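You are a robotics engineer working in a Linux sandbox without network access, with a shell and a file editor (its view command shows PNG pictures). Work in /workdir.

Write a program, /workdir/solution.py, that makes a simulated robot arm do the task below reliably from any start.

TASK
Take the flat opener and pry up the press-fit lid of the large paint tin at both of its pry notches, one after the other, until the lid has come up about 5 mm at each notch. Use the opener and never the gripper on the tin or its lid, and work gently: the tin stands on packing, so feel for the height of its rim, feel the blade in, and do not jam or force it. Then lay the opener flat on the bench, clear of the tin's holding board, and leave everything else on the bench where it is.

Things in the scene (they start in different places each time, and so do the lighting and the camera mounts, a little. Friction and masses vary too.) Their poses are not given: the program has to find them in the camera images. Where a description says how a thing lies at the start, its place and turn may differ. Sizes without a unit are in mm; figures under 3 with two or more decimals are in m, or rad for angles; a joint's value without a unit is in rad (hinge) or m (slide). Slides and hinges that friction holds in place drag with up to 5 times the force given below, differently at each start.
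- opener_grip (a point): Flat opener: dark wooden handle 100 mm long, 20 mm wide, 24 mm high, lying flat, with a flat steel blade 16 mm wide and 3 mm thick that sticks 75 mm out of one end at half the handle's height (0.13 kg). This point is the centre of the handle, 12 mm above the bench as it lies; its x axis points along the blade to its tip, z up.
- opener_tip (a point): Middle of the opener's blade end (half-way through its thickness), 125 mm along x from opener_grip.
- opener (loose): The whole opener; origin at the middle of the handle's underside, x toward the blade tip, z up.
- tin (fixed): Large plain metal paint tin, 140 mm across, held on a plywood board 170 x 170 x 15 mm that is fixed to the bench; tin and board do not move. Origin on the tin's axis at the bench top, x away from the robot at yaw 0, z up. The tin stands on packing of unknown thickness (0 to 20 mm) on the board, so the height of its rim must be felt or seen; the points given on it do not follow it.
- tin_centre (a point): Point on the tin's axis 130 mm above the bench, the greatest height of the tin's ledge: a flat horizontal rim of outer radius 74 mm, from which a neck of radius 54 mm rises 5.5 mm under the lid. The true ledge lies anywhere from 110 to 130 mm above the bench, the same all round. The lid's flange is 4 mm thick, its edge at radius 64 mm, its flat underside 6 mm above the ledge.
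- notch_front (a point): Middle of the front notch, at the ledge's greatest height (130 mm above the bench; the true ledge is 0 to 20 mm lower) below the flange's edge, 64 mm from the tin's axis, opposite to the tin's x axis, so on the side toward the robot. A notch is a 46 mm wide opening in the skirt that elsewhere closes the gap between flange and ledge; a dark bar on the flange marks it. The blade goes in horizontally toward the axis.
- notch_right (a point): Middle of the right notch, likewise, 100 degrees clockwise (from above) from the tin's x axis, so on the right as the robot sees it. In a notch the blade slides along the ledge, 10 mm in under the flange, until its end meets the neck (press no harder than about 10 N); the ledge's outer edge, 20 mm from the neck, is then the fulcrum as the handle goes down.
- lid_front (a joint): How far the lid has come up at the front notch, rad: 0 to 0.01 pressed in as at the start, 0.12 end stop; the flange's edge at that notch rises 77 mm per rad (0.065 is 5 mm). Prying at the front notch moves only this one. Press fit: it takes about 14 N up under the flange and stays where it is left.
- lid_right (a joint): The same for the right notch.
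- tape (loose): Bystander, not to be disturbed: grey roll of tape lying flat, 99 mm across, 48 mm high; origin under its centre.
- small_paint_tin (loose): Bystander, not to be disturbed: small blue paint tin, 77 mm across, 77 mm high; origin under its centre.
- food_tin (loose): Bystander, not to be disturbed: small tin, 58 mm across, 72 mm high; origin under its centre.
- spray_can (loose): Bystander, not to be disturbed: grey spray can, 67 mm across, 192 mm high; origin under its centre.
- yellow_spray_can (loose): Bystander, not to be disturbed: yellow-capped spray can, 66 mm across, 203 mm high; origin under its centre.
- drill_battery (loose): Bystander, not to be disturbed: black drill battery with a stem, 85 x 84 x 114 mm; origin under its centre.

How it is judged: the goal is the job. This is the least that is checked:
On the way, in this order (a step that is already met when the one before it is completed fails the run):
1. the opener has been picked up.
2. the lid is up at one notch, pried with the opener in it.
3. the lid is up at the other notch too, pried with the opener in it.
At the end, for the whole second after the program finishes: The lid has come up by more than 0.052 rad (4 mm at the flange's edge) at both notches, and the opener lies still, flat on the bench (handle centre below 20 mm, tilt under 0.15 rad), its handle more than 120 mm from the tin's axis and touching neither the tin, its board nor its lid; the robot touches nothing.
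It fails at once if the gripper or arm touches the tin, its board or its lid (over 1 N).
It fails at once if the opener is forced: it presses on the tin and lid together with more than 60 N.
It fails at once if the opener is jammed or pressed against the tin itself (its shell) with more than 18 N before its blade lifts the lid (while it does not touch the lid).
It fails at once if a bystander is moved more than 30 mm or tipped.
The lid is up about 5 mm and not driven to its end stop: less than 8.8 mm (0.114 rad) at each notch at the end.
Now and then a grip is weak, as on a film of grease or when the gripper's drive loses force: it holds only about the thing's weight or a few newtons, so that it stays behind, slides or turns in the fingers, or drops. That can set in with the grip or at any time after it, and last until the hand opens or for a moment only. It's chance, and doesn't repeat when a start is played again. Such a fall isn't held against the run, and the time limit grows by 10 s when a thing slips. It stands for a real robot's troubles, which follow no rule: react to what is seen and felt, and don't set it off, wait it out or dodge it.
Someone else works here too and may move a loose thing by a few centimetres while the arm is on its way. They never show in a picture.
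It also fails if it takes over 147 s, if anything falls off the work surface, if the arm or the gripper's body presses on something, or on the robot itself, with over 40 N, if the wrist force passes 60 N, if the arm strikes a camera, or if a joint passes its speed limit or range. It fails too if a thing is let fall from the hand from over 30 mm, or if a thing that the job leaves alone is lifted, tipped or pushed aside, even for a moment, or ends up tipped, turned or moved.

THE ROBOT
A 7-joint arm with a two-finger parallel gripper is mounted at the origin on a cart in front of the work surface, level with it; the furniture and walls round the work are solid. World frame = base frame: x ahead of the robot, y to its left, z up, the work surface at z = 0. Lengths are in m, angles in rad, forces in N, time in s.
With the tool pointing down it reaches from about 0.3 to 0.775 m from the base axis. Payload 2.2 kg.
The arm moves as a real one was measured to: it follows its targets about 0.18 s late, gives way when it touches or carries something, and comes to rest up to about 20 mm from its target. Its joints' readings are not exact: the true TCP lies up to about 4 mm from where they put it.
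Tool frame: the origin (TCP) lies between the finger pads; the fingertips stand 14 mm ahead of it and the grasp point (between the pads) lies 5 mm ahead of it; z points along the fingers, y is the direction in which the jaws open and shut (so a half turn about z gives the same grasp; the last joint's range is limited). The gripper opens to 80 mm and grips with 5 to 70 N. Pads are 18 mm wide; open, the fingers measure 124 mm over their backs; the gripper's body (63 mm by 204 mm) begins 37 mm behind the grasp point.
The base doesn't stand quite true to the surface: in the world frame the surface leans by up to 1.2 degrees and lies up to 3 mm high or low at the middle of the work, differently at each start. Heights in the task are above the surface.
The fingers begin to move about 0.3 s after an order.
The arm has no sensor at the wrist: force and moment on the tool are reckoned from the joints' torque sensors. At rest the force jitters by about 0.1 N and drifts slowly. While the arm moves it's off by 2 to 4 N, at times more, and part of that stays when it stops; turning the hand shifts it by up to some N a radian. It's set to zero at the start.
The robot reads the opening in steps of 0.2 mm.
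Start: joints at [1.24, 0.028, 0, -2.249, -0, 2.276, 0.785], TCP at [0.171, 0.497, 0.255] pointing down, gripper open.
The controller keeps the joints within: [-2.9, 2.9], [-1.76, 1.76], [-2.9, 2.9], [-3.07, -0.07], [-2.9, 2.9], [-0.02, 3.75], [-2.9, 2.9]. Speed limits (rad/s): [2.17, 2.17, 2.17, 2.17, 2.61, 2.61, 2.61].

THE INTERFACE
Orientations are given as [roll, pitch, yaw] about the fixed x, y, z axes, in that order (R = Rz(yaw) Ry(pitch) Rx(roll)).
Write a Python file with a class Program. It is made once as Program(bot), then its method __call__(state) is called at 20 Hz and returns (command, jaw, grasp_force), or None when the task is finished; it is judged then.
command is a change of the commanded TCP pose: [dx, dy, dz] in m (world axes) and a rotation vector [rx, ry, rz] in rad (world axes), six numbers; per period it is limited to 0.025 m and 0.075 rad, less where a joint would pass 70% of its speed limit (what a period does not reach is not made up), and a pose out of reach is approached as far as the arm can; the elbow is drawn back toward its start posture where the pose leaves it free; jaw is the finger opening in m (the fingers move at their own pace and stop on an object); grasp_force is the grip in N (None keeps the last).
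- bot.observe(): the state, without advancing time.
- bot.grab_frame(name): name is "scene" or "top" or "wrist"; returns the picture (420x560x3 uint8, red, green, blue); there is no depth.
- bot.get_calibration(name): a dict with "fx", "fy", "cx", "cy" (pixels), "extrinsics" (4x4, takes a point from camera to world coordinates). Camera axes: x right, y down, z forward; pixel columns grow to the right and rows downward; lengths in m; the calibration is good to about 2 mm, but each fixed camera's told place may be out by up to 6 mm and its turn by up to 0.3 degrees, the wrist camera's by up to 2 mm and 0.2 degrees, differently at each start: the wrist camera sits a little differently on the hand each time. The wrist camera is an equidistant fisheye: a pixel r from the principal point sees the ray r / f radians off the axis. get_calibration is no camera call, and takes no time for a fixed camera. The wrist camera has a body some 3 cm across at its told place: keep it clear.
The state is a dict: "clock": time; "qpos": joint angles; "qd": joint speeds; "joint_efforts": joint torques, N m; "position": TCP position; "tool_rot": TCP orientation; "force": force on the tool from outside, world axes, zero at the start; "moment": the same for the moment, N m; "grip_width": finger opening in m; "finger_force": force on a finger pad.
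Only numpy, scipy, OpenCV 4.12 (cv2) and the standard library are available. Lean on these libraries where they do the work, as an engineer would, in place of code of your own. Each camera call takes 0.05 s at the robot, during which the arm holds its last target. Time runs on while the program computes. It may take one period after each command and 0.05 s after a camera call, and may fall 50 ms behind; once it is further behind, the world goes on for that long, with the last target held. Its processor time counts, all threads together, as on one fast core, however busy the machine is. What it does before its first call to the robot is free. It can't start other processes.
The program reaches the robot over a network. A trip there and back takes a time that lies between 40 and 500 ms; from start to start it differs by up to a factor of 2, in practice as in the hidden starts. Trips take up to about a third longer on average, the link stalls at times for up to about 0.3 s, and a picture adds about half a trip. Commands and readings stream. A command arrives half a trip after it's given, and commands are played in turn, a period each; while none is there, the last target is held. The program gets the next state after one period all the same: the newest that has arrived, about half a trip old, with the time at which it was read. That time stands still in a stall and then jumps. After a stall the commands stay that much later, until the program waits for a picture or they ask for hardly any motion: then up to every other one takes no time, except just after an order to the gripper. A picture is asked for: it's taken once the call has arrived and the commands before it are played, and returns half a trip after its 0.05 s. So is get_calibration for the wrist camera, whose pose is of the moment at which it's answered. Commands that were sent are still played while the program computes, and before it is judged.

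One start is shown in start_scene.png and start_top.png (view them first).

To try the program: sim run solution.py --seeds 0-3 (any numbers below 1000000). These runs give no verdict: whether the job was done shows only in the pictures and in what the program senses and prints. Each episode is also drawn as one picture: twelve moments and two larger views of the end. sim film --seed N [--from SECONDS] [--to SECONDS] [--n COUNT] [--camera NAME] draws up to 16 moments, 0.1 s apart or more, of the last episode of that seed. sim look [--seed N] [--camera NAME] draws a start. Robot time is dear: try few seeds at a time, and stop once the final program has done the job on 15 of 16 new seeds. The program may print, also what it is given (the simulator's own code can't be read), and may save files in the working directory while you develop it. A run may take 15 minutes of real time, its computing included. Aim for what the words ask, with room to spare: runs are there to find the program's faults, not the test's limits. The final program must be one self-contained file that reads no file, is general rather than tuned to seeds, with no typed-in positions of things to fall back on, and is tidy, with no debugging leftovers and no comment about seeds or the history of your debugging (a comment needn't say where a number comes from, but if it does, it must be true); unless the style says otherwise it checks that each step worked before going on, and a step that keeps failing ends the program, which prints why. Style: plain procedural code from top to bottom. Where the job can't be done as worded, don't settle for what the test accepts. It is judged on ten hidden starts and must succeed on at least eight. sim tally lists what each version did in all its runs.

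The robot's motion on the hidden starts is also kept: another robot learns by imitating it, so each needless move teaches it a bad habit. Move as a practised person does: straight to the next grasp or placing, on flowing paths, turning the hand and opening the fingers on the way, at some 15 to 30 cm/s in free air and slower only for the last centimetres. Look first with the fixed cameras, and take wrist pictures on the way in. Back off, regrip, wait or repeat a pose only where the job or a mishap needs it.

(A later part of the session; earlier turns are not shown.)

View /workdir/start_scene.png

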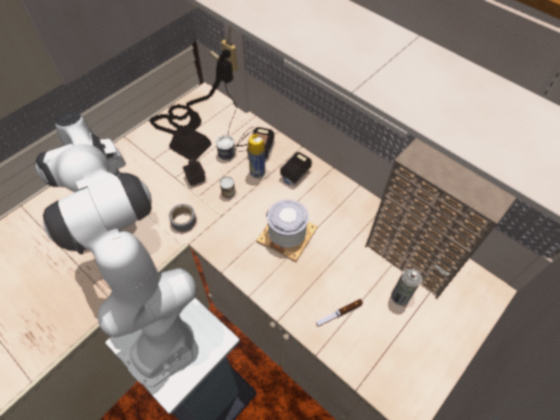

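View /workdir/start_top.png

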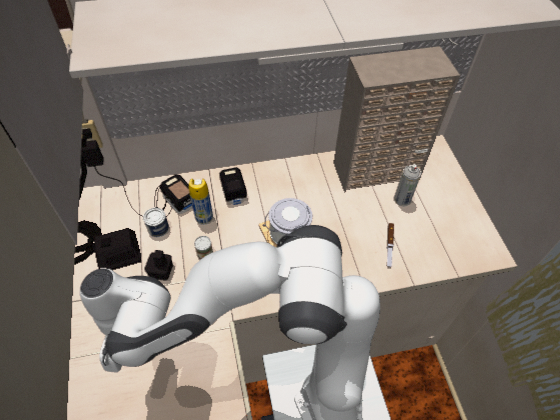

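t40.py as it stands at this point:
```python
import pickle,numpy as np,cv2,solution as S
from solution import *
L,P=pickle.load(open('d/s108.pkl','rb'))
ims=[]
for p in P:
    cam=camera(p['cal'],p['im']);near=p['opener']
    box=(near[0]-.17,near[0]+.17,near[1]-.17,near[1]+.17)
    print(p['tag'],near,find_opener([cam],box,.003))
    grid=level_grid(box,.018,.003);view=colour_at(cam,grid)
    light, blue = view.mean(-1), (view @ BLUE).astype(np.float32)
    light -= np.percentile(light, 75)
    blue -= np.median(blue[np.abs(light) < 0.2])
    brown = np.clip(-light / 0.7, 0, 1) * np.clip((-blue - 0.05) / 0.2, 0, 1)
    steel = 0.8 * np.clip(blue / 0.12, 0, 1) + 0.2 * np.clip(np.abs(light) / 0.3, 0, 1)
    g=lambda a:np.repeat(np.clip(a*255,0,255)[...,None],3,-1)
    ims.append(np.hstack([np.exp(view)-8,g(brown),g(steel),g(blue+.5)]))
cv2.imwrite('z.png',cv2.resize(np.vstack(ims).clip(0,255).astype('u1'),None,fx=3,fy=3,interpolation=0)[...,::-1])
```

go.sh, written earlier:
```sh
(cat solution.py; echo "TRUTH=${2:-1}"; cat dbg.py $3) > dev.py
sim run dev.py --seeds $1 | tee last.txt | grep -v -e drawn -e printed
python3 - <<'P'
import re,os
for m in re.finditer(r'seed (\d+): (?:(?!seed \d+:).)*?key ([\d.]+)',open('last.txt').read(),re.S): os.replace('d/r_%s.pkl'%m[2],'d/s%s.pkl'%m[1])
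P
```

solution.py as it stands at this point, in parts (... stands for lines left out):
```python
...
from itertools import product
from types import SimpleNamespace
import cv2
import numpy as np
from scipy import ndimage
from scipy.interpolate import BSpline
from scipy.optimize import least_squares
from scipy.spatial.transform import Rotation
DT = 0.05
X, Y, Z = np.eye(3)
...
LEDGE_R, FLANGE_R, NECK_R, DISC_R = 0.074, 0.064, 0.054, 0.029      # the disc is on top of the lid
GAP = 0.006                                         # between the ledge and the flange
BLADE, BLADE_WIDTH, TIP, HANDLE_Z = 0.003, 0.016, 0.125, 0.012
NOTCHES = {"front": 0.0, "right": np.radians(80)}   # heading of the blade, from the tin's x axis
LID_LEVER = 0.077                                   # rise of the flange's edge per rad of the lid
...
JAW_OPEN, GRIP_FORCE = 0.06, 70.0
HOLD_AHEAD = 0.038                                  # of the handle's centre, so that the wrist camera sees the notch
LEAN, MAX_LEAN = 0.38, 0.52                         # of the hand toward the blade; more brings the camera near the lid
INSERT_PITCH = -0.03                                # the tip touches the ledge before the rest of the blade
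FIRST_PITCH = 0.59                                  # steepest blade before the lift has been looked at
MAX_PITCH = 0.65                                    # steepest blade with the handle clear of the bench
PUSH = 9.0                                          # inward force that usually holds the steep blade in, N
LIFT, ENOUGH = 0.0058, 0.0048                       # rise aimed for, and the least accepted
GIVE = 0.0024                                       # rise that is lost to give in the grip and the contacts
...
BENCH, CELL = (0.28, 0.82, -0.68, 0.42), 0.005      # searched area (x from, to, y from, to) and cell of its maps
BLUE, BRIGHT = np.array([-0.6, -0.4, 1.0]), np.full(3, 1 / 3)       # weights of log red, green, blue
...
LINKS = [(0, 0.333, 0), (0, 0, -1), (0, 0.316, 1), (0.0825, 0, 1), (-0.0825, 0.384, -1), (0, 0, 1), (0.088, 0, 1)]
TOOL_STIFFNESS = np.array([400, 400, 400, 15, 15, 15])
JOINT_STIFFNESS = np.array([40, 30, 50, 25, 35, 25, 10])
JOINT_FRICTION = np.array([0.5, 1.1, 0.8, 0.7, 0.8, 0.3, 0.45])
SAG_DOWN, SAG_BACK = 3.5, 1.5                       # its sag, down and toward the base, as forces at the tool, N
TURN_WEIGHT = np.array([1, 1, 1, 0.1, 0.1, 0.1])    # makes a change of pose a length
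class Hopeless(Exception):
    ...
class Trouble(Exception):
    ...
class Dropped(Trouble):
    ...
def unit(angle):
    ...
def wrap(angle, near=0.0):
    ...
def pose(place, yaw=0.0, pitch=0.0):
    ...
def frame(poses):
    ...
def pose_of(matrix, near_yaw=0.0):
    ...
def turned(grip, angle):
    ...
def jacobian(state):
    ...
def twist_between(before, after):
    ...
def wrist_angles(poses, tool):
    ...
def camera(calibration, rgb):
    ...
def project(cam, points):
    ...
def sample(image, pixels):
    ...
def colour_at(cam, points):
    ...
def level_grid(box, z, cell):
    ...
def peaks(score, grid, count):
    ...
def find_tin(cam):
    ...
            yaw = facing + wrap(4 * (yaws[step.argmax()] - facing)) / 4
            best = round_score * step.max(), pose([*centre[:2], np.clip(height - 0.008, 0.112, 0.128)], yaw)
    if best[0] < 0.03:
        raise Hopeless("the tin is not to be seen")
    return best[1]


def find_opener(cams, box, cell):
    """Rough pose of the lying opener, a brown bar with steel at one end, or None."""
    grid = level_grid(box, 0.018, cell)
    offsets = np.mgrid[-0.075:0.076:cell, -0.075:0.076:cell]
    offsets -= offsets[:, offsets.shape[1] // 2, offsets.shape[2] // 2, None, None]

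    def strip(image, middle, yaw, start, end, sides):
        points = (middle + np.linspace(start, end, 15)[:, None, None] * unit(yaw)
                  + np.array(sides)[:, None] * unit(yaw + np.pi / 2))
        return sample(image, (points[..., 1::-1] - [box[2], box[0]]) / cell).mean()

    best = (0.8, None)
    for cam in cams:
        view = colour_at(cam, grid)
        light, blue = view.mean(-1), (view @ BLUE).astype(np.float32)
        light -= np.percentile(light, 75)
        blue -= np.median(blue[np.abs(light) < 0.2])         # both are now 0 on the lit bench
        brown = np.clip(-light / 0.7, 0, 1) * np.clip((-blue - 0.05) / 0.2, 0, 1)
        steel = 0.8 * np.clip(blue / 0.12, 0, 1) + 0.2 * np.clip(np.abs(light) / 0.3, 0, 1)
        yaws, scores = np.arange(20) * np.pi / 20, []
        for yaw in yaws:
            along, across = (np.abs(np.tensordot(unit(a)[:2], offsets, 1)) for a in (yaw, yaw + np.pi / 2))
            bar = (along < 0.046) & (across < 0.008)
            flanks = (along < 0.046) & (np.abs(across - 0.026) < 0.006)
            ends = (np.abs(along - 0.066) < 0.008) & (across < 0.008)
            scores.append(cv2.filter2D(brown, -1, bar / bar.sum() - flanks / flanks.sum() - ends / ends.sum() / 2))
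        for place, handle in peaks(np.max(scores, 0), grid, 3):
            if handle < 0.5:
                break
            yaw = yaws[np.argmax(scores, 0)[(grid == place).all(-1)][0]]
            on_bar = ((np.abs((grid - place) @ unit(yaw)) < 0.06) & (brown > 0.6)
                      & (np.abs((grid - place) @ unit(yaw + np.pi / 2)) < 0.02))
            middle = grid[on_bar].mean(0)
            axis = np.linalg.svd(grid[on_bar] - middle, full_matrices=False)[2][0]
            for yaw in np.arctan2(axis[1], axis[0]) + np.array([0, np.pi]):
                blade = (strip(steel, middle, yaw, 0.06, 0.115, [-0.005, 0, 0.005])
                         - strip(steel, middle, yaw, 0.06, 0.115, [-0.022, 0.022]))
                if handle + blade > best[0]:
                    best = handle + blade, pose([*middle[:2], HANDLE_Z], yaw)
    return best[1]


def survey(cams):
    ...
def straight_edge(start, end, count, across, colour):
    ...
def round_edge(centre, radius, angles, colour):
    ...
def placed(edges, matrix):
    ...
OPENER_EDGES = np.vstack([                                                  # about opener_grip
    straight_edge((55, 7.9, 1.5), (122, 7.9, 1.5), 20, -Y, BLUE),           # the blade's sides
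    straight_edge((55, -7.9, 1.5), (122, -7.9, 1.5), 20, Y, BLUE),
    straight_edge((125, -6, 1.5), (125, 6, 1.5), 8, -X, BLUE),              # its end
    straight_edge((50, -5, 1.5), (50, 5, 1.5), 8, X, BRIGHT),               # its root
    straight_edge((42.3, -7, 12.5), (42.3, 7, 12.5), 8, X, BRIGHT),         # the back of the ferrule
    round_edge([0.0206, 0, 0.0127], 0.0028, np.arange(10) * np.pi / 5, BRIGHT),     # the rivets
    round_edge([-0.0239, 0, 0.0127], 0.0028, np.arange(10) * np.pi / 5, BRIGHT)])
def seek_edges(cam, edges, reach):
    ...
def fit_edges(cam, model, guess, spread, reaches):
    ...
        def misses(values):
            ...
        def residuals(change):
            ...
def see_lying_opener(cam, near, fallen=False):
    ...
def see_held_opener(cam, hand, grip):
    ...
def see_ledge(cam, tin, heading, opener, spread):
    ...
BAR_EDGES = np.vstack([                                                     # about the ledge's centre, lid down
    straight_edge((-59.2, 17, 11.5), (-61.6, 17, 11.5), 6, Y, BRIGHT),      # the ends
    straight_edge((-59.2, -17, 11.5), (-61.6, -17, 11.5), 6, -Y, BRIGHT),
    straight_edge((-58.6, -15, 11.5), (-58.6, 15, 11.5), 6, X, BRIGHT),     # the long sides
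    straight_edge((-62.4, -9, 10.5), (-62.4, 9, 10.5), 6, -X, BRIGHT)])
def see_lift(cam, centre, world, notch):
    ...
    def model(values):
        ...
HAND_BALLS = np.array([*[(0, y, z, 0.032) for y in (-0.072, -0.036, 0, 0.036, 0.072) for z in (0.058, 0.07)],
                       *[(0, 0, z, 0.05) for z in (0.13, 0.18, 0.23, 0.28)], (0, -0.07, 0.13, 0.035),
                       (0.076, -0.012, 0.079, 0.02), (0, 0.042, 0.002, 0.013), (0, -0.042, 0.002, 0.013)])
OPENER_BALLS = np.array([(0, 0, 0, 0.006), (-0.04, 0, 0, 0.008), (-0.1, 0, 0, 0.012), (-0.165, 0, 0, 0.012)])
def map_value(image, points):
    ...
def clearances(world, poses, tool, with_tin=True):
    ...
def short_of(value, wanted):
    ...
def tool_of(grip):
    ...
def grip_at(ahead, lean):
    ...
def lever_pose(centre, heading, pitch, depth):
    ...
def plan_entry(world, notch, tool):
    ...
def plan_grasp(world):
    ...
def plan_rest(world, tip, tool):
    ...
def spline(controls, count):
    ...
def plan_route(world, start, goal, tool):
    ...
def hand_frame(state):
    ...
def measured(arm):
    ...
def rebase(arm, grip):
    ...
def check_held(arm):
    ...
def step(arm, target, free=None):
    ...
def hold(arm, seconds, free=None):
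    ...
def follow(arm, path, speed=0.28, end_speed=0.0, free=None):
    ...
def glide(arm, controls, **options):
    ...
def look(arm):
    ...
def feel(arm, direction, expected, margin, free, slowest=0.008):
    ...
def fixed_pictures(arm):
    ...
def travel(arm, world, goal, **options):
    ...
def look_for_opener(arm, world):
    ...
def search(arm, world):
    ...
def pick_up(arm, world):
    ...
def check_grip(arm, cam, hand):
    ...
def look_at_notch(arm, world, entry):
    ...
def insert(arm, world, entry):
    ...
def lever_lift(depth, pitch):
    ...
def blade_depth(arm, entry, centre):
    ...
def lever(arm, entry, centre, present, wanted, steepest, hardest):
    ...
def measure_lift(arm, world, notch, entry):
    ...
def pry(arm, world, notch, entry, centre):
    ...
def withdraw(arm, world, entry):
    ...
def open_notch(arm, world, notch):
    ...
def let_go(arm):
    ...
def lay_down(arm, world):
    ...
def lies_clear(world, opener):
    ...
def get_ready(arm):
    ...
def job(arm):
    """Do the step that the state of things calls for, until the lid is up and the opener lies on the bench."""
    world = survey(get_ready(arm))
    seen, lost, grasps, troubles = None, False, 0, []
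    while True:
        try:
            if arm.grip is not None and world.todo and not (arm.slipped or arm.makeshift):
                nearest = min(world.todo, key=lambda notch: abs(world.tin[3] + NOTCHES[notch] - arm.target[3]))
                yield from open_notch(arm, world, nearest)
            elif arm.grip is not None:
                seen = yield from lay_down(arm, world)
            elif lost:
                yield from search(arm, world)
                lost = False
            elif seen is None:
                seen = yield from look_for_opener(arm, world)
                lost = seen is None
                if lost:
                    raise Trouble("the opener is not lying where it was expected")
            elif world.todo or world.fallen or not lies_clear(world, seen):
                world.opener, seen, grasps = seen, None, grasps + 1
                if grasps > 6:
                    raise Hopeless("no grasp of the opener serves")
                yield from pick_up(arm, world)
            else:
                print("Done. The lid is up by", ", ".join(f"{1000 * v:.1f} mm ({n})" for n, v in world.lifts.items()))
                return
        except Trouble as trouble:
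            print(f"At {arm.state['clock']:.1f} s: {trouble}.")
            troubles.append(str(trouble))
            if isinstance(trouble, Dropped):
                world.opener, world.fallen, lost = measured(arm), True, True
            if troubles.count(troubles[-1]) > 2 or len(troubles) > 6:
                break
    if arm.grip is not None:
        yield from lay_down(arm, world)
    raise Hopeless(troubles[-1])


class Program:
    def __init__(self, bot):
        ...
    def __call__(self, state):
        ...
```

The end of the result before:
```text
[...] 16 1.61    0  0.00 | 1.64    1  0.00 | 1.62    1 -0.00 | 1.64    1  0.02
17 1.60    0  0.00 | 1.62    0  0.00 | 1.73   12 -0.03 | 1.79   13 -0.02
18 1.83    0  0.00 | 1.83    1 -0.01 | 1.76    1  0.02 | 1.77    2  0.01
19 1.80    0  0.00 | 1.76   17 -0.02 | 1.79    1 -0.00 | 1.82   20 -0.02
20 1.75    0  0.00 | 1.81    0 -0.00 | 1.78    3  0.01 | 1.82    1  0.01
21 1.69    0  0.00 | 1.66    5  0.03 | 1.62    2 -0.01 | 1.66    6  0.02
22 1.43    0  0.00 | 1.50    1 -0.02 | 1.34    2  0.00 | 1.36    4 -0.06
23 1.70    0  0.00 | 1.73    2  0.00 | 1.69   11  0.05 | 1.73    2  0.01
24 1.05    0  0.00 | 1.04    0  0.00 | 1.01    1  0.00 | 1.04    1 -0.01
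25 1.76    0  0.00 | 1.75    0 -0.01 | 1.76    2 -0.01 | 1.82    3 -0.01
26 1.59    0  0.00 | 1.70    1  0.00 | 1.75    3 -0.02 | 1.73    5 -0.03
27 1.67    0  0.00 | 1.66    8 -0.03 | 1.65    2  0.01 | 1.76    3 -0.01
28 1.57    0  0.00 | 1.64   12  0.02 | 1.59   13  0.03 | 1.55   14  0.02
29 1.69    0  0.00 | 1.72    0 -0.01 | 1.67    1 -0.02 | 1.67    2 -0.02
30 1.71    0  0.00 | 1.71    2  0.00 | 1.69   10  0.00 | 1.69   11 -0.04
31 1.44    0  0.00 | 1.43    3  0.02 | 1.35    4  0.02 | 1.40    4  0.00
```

```bash
cd /workdir && python3 - <<'E'
s=open('solution.py').read()
def rep(a,b):
    global s
    assert s.count(a)==1,a
    s=s.replace(a,b)
rep('''def find_opener(cams, box, cell):
    """Rough pose of the lying opener, a brown bar with steel at one end, or None."""
''','''def find_opener(cams, box, cell, glare=False):
    """Rough pose of the lying opener, a brown bar with steel at one end, or None.

    Glare can wash the handle's colour out, so failing a brown bar a merely dark one is sought.
    """
''')
rep("np.clip((-blue - 0.05) / 0.2, 0, 1)","np.clip(((0.03 if glare else -0.02) - blue) / 0.1, 0, 1)")
rep("& (brown > 0.6)","& (brown > 0.7 * handle)")
rep('''pose([*middle[:2], HANDLE_Z], yaw)
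    return best[1]
''','''pose([*middle[:2], HANDLE_Z], yaw)
    return find_opener(cams, box, cell, glare=True) if best[1] is None and not glare else best[1]
''')
open('solution.py','w').write(s)
E
cat > t44.py <<'E'
import pickle,glob,numpy as np,cv2
import solution as S, keep2 as K
from solution import *
np.set_printoptions(precision=1,suppress=True,linewidth=200)
fe=S.fit_edges;M=[]
def f(*a):
    r=fe(*a);M.append((int(r[1].sum()),int(r[1][48:].sum())));return r
S.fit_edges=f
for fn in sorted(glob.glob('d/s*.pkl')):
    L,P=pickle.load(open(fn,'rb'))
    for p in P:
        if p['grip'] is None and p['tag'][:4] in('look','lay_'):
            cam=camera(p['cal'],p['im']);near=p['opener'];M.clear()
            a=see_lying_opener(cam,near);m=max(M) if M else None;b=K.see_lying_opener(cam,near)
            out='%s %s %s'%(fn,m,None if a is None else 'new' if b is None else (a-b)[:4]*1e3)
            if a is not None:
                # synthetic glare on the handle
                c=np.array([[x,y,.012,1] for x,y in((-.05,-.01),(.042,-.01),(.042,.01),(-.05,.01))])@frame(a).T
                mask=cv2.fillPoly(np.zeros((420,560),'u1'),[project(cam,c[:,:3]).round().astype('i4')],1)>0
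                bench=np.median(p['im'][50:300].reshape(-1,3),0)
                for g in(.15,.3):
                    im=p['im'].astype(float);im[mask]+=g*bench
                    r=see_lying_opener(camera(p['cal'],im.clip(0,255)),near)
                    out+='  | %s'%(None if r is None else '%.1f'%(1e3*np.linalg.norm((r-a)[:3])))
            print(out)
Q=pickle.load(open('d/all.pkl','rb'))
for i,d in enumerate(Q):
    cams=[camera(d[c+'_cal'],d[c]) for c in('scene','top')]
    print(((find_opener(cams,BENCH,.004)-K.find_opener(cams,BENCH,.004))[[0,1,3]]*[1e3,1e3,57]).round(),end=' ')
E
python3 t44.py
```

```text
d/s0.pkl (84, 36) [-0.  0. -0.  0.]  | 0.1  | 0.1
d/s0.pkl (84, 36) [-0.  0. -0. -0.]  | 0.1  | 0.1
d/s1.pkl (84, 36) [ 0. -0.  0.  0.]  | 0.0  | 0.0
d/s1.pkl (84, 36) [ 0. -0.  0.  0.]  | 0.1  | 0.1
d/s1.pkl (84, 36) [0. 0. 0. 0.]  | 0.1  | 0.2
d/s10.pkl (84, 36) [-0. -0.  0.  0.]  | 0.0  | 0.1
d/s10.pkl (84, 36) [-0. -0. -0. -0.]  | 0.0  | 0.2
d/s103.pkl (84, 36) [-0.  0.  0. -0.]  | 0.2  | 0.2
d/s103.pkl (84, 36) [-0. -0.  0. -0.]  | 0.1  | 0.0
d/s106.pkl (84, 36) [ 0.  0. -0.  0.]  | 0.0  | 0.0
d/s106.pkl (84, 36) [-0.  0. -0. -0.]  | 0.0  | 0.1
d/s106.pkl (84, 36) [-0.  0. -0. -0.]  | 0.1  | 0.1
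d/s106.pkl (84, 36) [-0.  0. -0.  0.]  | 0.0  | 0.1
d/s108.pkl (83, 36) new  | 0.1  | 0.2
d/s12.pkl (84, 36) [ 0. -0. -0. -0.]  | 0.0  | 0.1
d/s12.pkl (36, 14) None
d/s12.pkl (42, 20) [ 0.1 -0.  -0.3  0.8]  | None  | None
d/s12.pkl (43, 20) [-0.  -0.   0.  -0.2]  | None  | None
d/s12.pkl (41, 18) [-0.  -0.  -0.  -0.1]  | None  | None
d/s16.pkl (84, 36) [ 0.  0.  0. -0.]  | 0.0  | 0.0
d/s16.pkl (84, 36) [ 0. -0.  0.  0.]  | 0.0  | 0.0
d/s2.pkl (84, 36) [-0. -0. -0. -0.]  | 0.0  | 0.1
d/s2.pkl (84, 36) [-0. -0.  0.  0.]  | 0.0  | 0.1
d/s22.pkl (84, 36) [-0.  0.  0.  0.]  | 0.0  | 0.0
d/s22.pkl (51, 28) [-0.  -0.  -0.  -0.1]  | 0.6  | 1.4
d/s22.pkl (84, 36) [ 0.  0.  0. -0.]  | 0.0  | 0.0
d/s26.pkl (84, 36) [ 0. -0. -0. -0.]  | 0.0  | 0.1
d/s26.pkl (84, 36) [0. 0. 0. 0.]  | 0.0  | 0.1
d/s26.pkl (84, 36) [-0.  0.  0. -0.]  | 0.1  | 0.1
d/s28.pkl (84, 36) [-0. -0.  0. -0.]  | 0.0  | 0.0
d/s28.pkl (84, 36) [-0. -0. -0.  0.]  | 0.0  | 0.0
d/s29.pkl (83, 36) [-0. -0.  0. -0.]  | 0.0  | 0.1
d/s29.pkl (84, 36) [0. 0. 0. 0.]  | 0.0  | 0.0
d/s29.pkl (84, 36) [ 0. -0.  0.  0.]  | 0.0  | 0.1
d/s3.pkl (84, 36) [0. 0. 0. 0.]  | 0.1  | 0.2
d/s3.pkl (84, 36) [ 0.   0.  -0.   0.1]  | 0.0  | 0.0
d/s3.pkl (84, 36) [-0. -0. -0. -0.]  | 0.1  | 0.1
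d/s31.pkl (84, 36) [0. 0. 0. 0.]  | 0.0  | 0.2
d/s31.pkl (34, 14) None
d/s31.pkl (40, 19) None
d/s31.pkl (39, 19) None
d/s31.pkl (49, 27) [-0.8 -0.5 -2.6 -2.2]  | None  | None
d/s4.pkl (84, 36) [ 0.  0. -0.  0.]  | 0.0  | 0.0
d/s4.pkl (84, 36) [-0.  0. -0. -0.]  | 0.0  | 0.1
d/s40.pkl (84, 36) [-0. -0.  0.  0.]  | 0.0  | 0.0
d/s40.pkl (84, 36) [-0. -0. -0.  0.]  | 0.1  | 0.1
d/s41.pkl (84, 36) [0. 0. 0. 0.]  | 0.1  | 0.2
d/s41.pkl (82, 34) [ 0.  0. -0.  0.]  | 0.3  | 0.6
d/s41.pkl (84, 36) [-0.  0. -0. -0.]  | 0.0  | 0.1
d/s42.pkl (84, 36) [-0. -0.  0.  0.]  | 0.0  | 0.1
d/s42.pkl (84, 36) [-0. -0.  0.  0.]  | 0.0  | 0.0
d/s43.pkl (48, 28) [ 0. -0. -0.  0.]  | 0.3  | 0.8
d/s43.pkl (58, 35) [0. 0. 0. 0.]  | 0.8  | 1.5
d/s43.pkl (84, 36) [-0.   0.  -0.  -0.1]  | 0.0  | 0.0
d/s5.pkl (83, 36) [ 0. -0. -0.  0.]  | 0.0  | 0.0
d/s5.pkl (84, 36) [-0.  -0.  -0.   0.1]  | 0.1  | 0.0
d/s6.pkl (84, 36) [0. 0. 0. 0.]  | 0.0  | 0.0
d/s6.pkl (84, 36) [-0. -0. -0.  0.]  | 0.0  | 0.0
d/s6.pkl (84, 36) [ 0.  0. -0. -0.]  | 0.0  | 0.1
d/s9.pkl (84, 36) [ 0.  0.  0. -0.]  | 0.1  | 0.1
d/s9.pkl (84, 36) [-0. -0.  0.  0.]  | 0.1  | 0.2
d/s9.pkl (84, 36) [-0.  0.  0. -0.]  | 0.1  | 0.2
[-1.  0.  1.] [-1.  1.  0.] [-0. -0.  1.] [-0.  3.  0.] [ 3. -9. -0.] [-1.  1.  0.] [-1. -0.  0.] [-1.  0. -0.] [0. 1. 1.] [ 5. -7.  3.] [ 0.  1. -0.] [-1.  0.  0.] [-1.  1.  1.] [-1. -0.  0.] [-0.  1. -0.] [-0.  0. -0.] [-0.  1.  1.] [-8.  3. -1.] [-1. -0.  0.] [-1. -0.  1.] [-0.  0.  1.] [-2. -1.  0.] [-1. -1. -1.] [-1. -1.  0.] [ 0. -1. -0.] [-0.  0. -0.] [ 0.  1. -0.] [-5.  6. -1.] [-11.  -4.   1.] [-0.  0. -1.] [12. -0. -1.] [-2.  2.  2.]
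```

```bash
cd /workdir && awk 'length>120' solution.py; sim run solution.py --seeds 108,200-202
```

```text
seed 108: ran (45.82 s, 0.44 s of it while the program computed)
  peaks (forces smoothed over 0.04 s; joint_speed as a share of its limit): {'wrist_N': 8.17, 'joint_speed': 0.52}; upsets: ['opener was moved 27 mm at 5.4 s']
  printed:
    Done. The lid is up by 5.0 mm (front), 5.3 mm (right)
seed 200: ran (43.8 s, 0.4 s of it while the program computed)
  peaks (forces smoothed over 0.04 s; joint_speed as a share of its limit): {'wrist_N': 8.99, 'joint_speed': 0.53}
  printed:
    Done. The lid is up by 5.1 mm (front), 5.9 mm (right)
seed 201: ran (75.2 s, 0.78 s of it while the program computed)
  peaks (forces smoothed over 0.04 s; joint_speed as a share of its limit): {'wrist_N': 8.6, 'joint_speed': 0.53}
  printed:
    At 11.8 s: the opener has left the fingers.
    At 21.1 s: the opener has left the fingers.
    Done. The lid is up by 5.0 mm (front), 5.2 mm (right)
seed 202: ran (44.41 s, 0.42 s of it while the program computed)
  peaks (forces smoothed over 0.04 s; joint_speed as a share of its limit): {'wrist_N': 12.37, 'joint_speed': 0.52}
  printed:
    Done. The lid is up by 5.7 mm (front), 5.5 mm (right)
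seed 108 drawn, picture: /workdir/pics/film_93_108.png
seed 200 drawn, picture: /workdir/pics/film_93_200.png
seed 201 drawn, picture: /workdir/pics/film_93_201.png
seed 202 drawn, picture: /workdir/pics/film_93_202.png
4 run
```

```bash
cd /workdir && sim film --seed 201 --from 8 --to 32 --n 16 --camera wrist; sim tally | tail -2
```

View /workdir/pics/film_93_201.png

```text
picture: /workdir/pics/part_3_201.png
version 19, dev.py: 1 runs, on seeds 108; peak wrist force 1 N, highest fall 0 mm, largest shift of a thing to be left alone 0 mm
version 20, solution.py as it stands: 4 runs, on seeds 108,200-202; peak wrist force 12 N, highest fall 0 mm, largest shift of a thing to be left alone 0 mm
```

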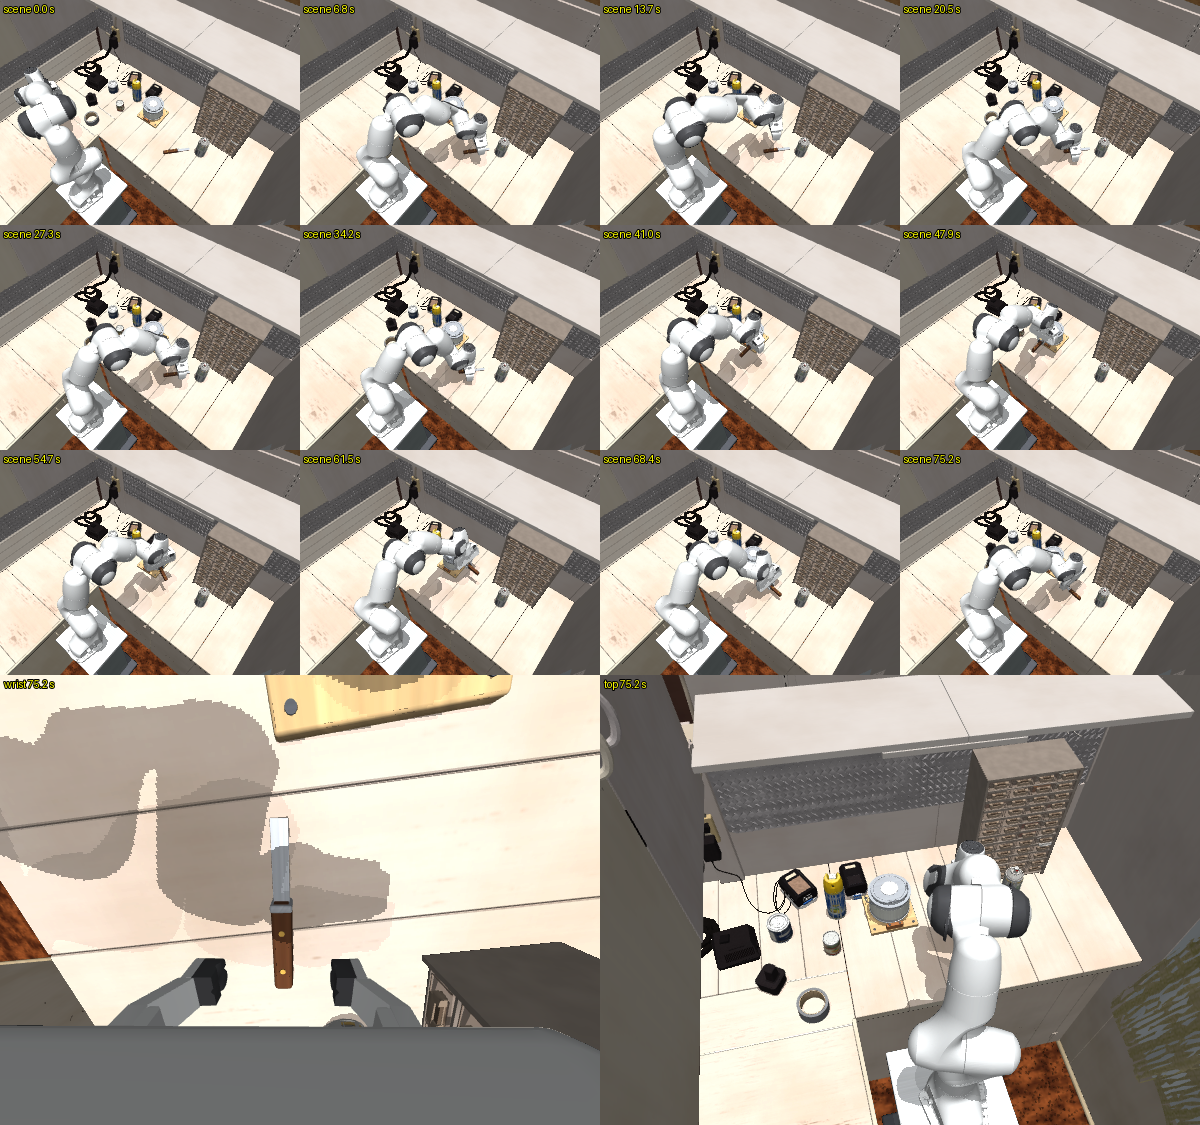

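View /workdir/pics/part_3_201.png

```bash
cd /workdir && sim film --seed 201 --from 9.4 --to 12.0 --n 16 --camera wrist;  sim film --seed 111 --from 8.8 --to 11.5 --n 16 --camera wrist
```

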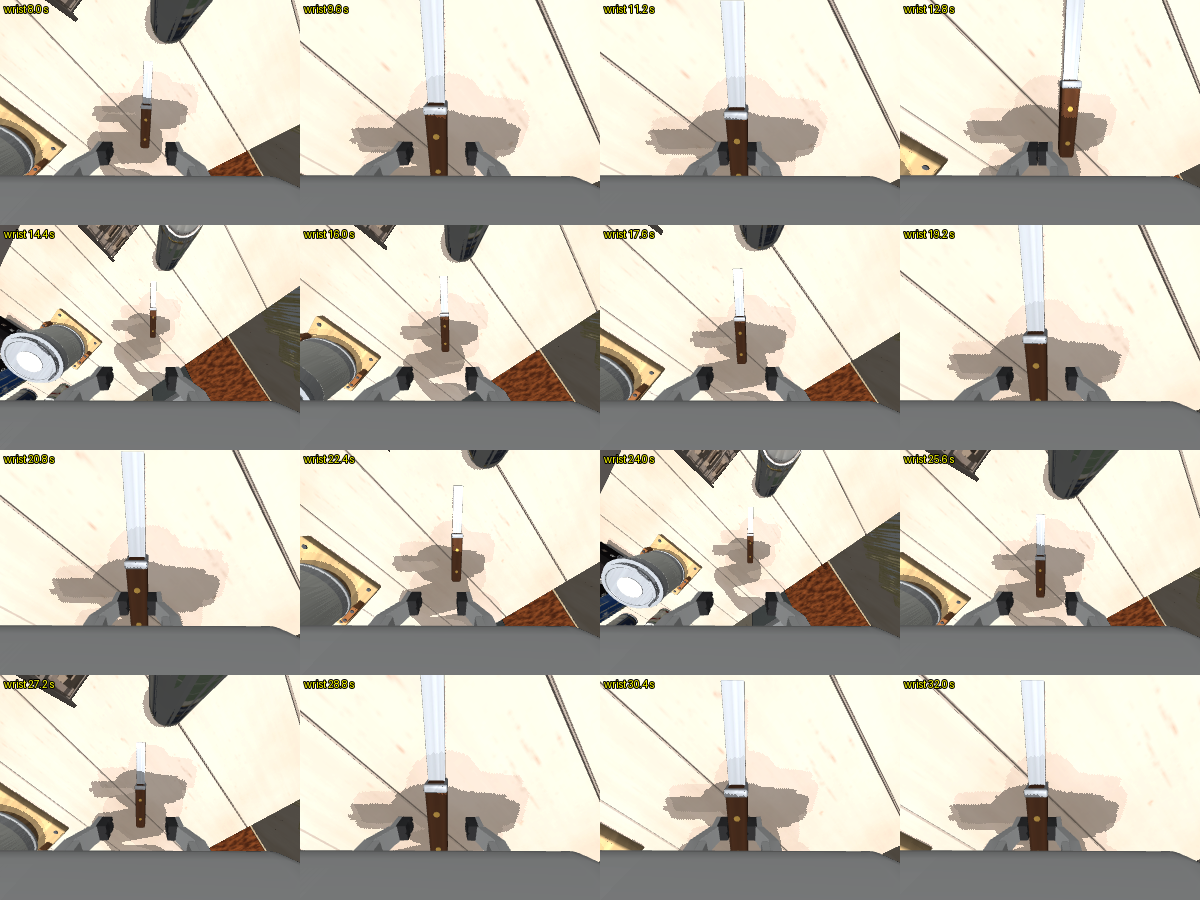

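```text
picture: /workdir/pics/part_4_201.png
picture: /workdir/pics/part_5_111.png
```

View /workdir/pics/part_4_201.png

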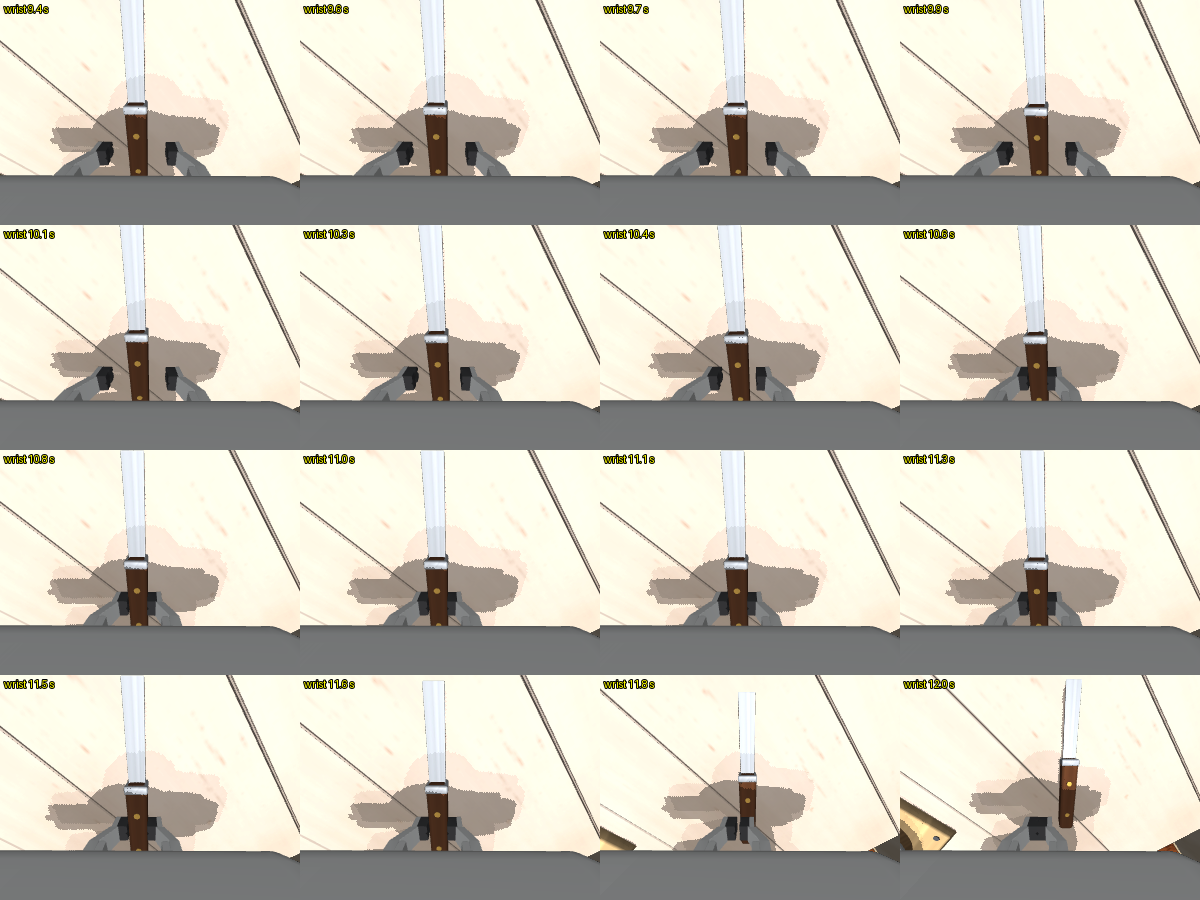

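```bash
cd /workdir && python3 - <<'E'
s=open('solution.py').read()
a='''                world.opener, world.fallen, lost = measured(arm), True, True
'''
b='''                lost = np.linalg.norm((measured(arm) - world.opener)[:3]) > 0.14    # else it has stayed behind
                world.opener, world.fallen = measured(arm) if lost else world.opener, True
'''
assert s.count(a)==1
open('solution.py','w').write(s.replace(a,b))
E
awk 'length>120' solution.py; cp solution.py keep3.py; sim run solution.py --seeds 300-303
```

```text
seed 300: ran (47.03 s, 0.28 s of it while the program computed)
  peaks (forces smoothed over 0.04 s; joint_speed as a share of its limit): {'wrist_N': 11.62, 'joint_speed': 0.53}; upsets: ['opener was moved 15 mm at 5.5 s']
  printed:
    Done. The lid is up by 5.4 mm (front), 5.3 mm (right)
seed 301: ran (43.98 s, 0.29 s of it while the program computed)
  peaks (forces smoothed over 0.04 s; joint_speed as a share of its limit): {'wrist_N': 11.24, 'joint_speed': 0.54}; upsets: ['opener was moved 23 mm at 4.6 s']
  printed:
    Done. The lid is up by 5.6 mm (front), 5.5 mm (right)
seed 302: ran (32.42 s, 0.88 s of it while the program computed)
  peaks (forces smoothed over 0.04 s; joint_speed as a share of its limit): {'wrist_N': 1.94, 'joint_speed': 0.33}; upsets: ['opener was moved 35 mm at 4.8 s']
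  printed:
    At 6.4 s: the opener is not lying where it was expected.
    At 18.5 s: the opener is not lying where it was expected.
    At 30.9 s: the opener is not lying where it was expected.
    Giving up: the opener is not lying where it was expected.
seed 303: ran (48.91 s, 0.27 s of it while the program computed)
  peaks (forces smoothed over 0.04 s; joint_speed as a share of its limit): {'wrist_N': 10.56, 'joint_speed': 0.52}
  printed:
    Done. The lid is up by 6.7 mm (front), 6.3 mm (right)
seed 300 drawn, picture: /workdir/pics/film_97_300.png
seed 301 drawn, picture: /workdir/pics/film_97_301.png
seed 302 drawn, picture: /workdir/pics/film_97_302.png
seed 303 drawn, picture: /workdir/pics/film_97_303.png
4 run
```

View /workdir/pics/film_97_302.png

```bash
cd /workdir && sh go.sh 302 0 stop1.py 2>&1 | head -8; sed -i 's/s108/s302/' t40.py; sed -i 's/np.clip((-blue - 0.05) \/ 0.2, 0, 1)/np.clip((-blue - 0.02) \/ 0.1, 0, 1)/' t40.py; python3 t40.py
```

View /workdir/z.png

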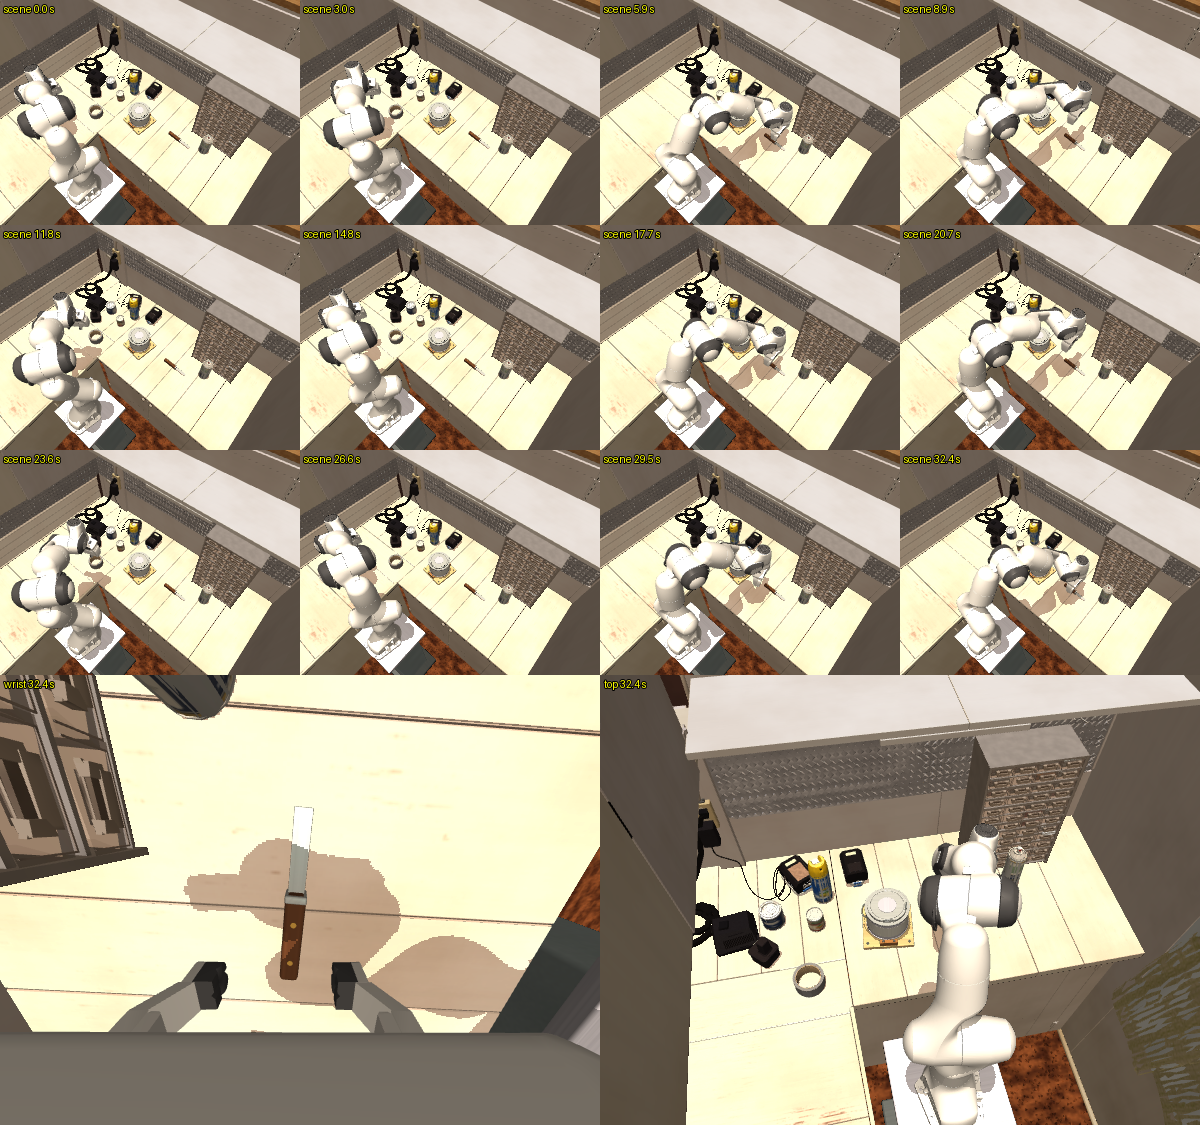

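```text
seed 302: ran (10.22 s, 0.34 s of it while the program computed)
  peaks (forces smoothed over 0.04 s; joint_speed as a share of its limit): {'wrist_N': 1.51, 'joint_speed': 0.33}; upsets: ['opener was moved 35 mm at 4.9 s']
    At 6.5 s: the opener is not lying where it was expected.
    HOPELESS stop
    done at 8.7 lag 12
    key 1.43178552
1 run
302 none
look_for_opener.look [ 0.59845503 -0.19680423  0.012      -1.56215999  0.          0.        ] None
search.look [ 0.59845503 -0.19680423  0.012      -1.56215999  0.          0.        ] None
```

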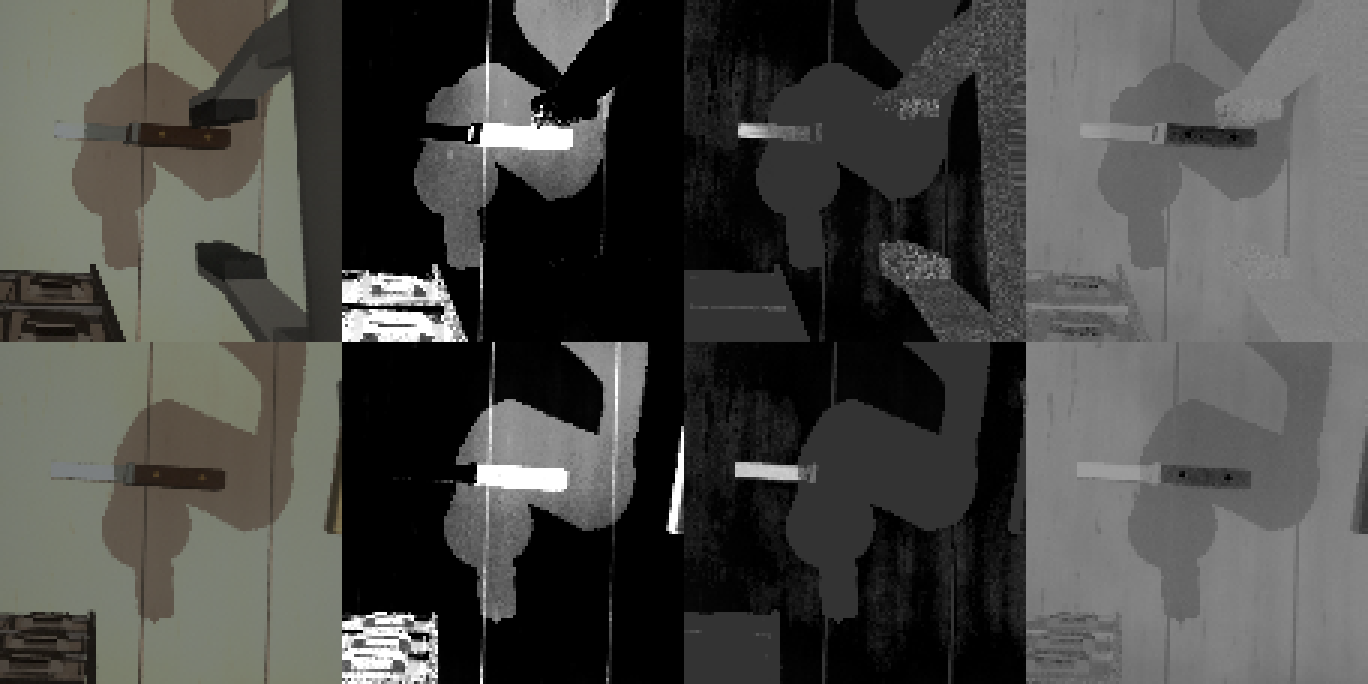

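```bash
cd /workdir && cat > t45.py <<'E'
import pickle,glob,numpy as np,cv2,inspect,sys
import keep3 as K, keep2 as K2
from solution import *
src=inspect.getsource(K2.find_opener)
a=src.index("        light, blue =");b=src.index("        yaws, scores")
def mk(e):
    g=dict(vars(K2));exec((src[:a]+e+src[b:]).replace("return best[1]","return best").replace("brown > 0.6","brown > 0.7*handle"),g);return g['find_opener']
T='''        light, blue = view.mean(-1), cv2.blur((view @ BLUE).astype(np.float32),(1,1))
        disc = cv2.getStructuringElement(cv2.MORPH_ELLIPSE, (round(%s / cell) | 1,) * 2)
        darker, browner = (cv2.morphologyEx(im, cv2.MORPH_BLACKHAT, disc) for im in (light, blue))
        bluer, lighter = (cv2.morphologyEx(im, cv2.MORPH_TOPHAT, disc) for im in (blue, light))
        brown = np.clip(darker / %s, 0, 1) * np.clip(%s, 0, 1)
        steel = 0.8 * np.clip(bluer / 0.12, 0, 1) + 0.2 * np.clip((darker+lighter) / 0.3, 0, 1)
'''
V=[mk(src[a:b]),mk(T%(.045,.45,'browner/.12')),mk(T%(.045,.45,'.6+(browner-bluer)/.2')),mk(T%(.055,.4,'.5+(browner-bluer)/.2')),mk(T%(.045,.3,'.4+(browner-bluer)/.2'))]
rng=np.random.default_rng(0)
def aug(im,k,mask=None):
    im=im.astype(float)
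    if k==0: return im
    w=np.percentile(im[40:350].reshape(-1,3),70,axis=0)
    if k==1: return np.clip(im*290/w.max()*[1,1,.95],0,255)*.55
    if k==2: return np.clip(im*330/w.max()*[1,.95,.8],0,255)*.55
    if k==3: return np.clip(im*350/w.max(),0,255)*.55
    if k==4: return im*.35+rng.normal(0,1,im.shape).clip(-3,3)+3
    if k==5:
        if mask is not None: im[mask]+=.15*w
        return im
C=[]
for f in sorted(glob.glob('d/s*.pkl')):
    L,P=pickle.load(open(f,'rb'))
    for p in P:
        if p['grip'] is None and p['tag'] not in('after','before'):
            cam=camera(p['cal'],p['im']);near=p['opener']
            ref=K.see_lying_opener(cam,near)
            if ref is None: ref=K2.see_lying_opener(cam,near)
            if ref is None or ('s12' in f or 's31' in f): print('skip',f);continue
            c=np.array([[x,y,.012,1] for x,y in((-.05,-.01),(.042,-.01),(.042,.01),(-.05,.01))])@frame(ref).T
            mask=cv2.fillPoly(np.zeros((420,560),'u1'),[project(cam,c[:,:3]).round().astype('i4')],1)>0
            C.append(('w',f,[(p['cal'],p['im'])],(near[0]-.17,near[0]+.17,near[1]-.17,near[1]+.17),.003,ref,mask))
for i,d in enumerate(pickle.load(open('d/all.pkl','rb'))):
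    cs=[(d[c+'_cal'],d[c]) for c in('scene','top')]
    C.append(('f',i,cs,BENCH,.004,K2.find_opener([camera(*c) for c in cs],BENCH,.004),None))
def one(c):
    out=np.zeros((6,len(V)))
    for k in range(6):
        cams=[camera(cal,aug(im,k,c[6])) for cal,im in c[2]]
        for j,v in enumerate(V):
            s,r=v(cams,c[3],c[4])
            out[k,j]=0 if r is None else s if np.linalg.norm((r-c[5])[:2])<.025 and abs(wrap(r[3]-c[5][3]))<.12 else -s
    return out
if __name__=='__main__':
    import multiprocessing as mp
    cv2.setNumThreads(0)
    R=np.array(mp.get_context('fork').Pool(4).map(one,C))
    for kind in 'wf':
        r=R[[c[0]==kind for c in C]];print(kind,len(r))
        for k in range(6): print(k,' | '.join('none %2d wrong %2d p10 %.2f'%((r[:,k,j]==0).sum(),(r[:,k,j]<0).sum(),np.percentile(r[:,k,j],10)) for j in range(len(V))))
    for c,r in zip(C,R):
        if r[0].min()<1.1: print(c[1],r[0].round(2))
E
OMP_NUM_THREADS=1 timeout 1500 python3 t45.py
```

```text
skip d/s12.pkl
skip d/s12.pkl
skip d/s12.pkl
skip d/s12.pkl
skip d/s12.pkl
skip d/s12.pkl
skip d/s12.pkl
skip d/s31.pkl
skip d/s31.pkl
skip d/s31.pkl
skip d/s31.pkl
skip d/s31.pkl
skip d/s31.pkl
w 56
0 none  2 wrong  0 p10 1.33 | none  0 wrong  0 p10 1.66 | none  0 wrong  0 p10 1.60 | none  0 wrong  0 p10 1.55 | none  0 wrong  0 p10 1.60
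1 none  7 wrong  5 p10 0.00 | none  0 wrong  0 p10 1.29 | none  0 wrong  1 p10 1.27 | none  0 wrong  2 p10 1.17 | none  0 wrong  0 p10 1.29
2 none 30 wrong  4 p10 0.00 | none  0 wrong  0 p10 1.25 | none  0 wrong  1 p10 1.24 | none  0 wrong  1 p10 1.10 | none  0 wrong  1 p10 1.23
3 none 11 wrong 17 p10 -0.93 | none  0 wrong  3 p10 1.05 | none  0 wrong  4 p10 0.94 | none  1 wrong  3 p10 1.00 | none  0 wrong  5 p10 0.93
4 none 15 wrong  3 p10 0.00 | none  0 wrong  0 p10 1.34 | none  0 wrong  0 p10 1.28 | none  1 wrong  0 p10 1.18 | none  0 wrong  0 p10 1.18
5 none  9 wrong  1 p10 0.00 | none  0 wrong  0 p10 1.53 | none  0 wrong  0 p10 1.49 | none  0 wrong  0 p10 1.44 | none  0 wrong  0 p10 1.49
f 32
0 none  0 wrong  0 p10 1.43 | none  0 wrong  0 p10 1.53 | none  0 wrong  0 p10 1.51 | none  0 wrong  0 p10 1.46 | none  0 wrong  0 p10 1.55
1 none  0 wrong  2 p10 0.97 | none  0 wrong  4 p10 -0.83 | none  0 wrong  4 p10 -0.82 | none  0 wrong  3 p10 1.02 | none  0 wrong  3 p10 1.00
2 none  0 wrong  8 p10 -0.98 | none  0 wrong  6 p10 -1.08 | none  0 wrong  5 p10 -1.03 | none  0 wrong  6 p10 -1.02 | none  0 wrong  5 p10 -1.06
3 none  0 wrong 10 p10 -0.98 | none  0 wrong  6 p10 -1.04 | none  0 wrong  5 p10 -1.00 | none  0 wrong  9 p10 -1.13 | none  0 wrong  7 p10 -1.14
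4 none  0 wrong  0 p10 1.36 | none  0 wrong  0 p10 1.45 | none  0 wrong  0 p10 1.44 | none  0 wrong  0 p10 1.46 | none  0 wrong  0 p10 1.47
5 none  0 wrong  0 p10 1.43 | none  0 wrong  0 p10 1.53 | none  0 wrong  0 p10 1.51 | none  0 wrong  0 p10 1.46 | none  0 wrong  0 p10 1.55
d/s108.pkl [0.   1.59 1.63 1.59 1.6 ]
d/s108.pkl [0.   1.63 1.66 1.64 1.61]
d/s302.pkl [1.08 1.7  1.58 1.68 1.63]
d/s9.pkl [1.09 1.66 1.47 1.5  1.54]
24 [1.06 1.16 1.13 1.16 1.12]
```

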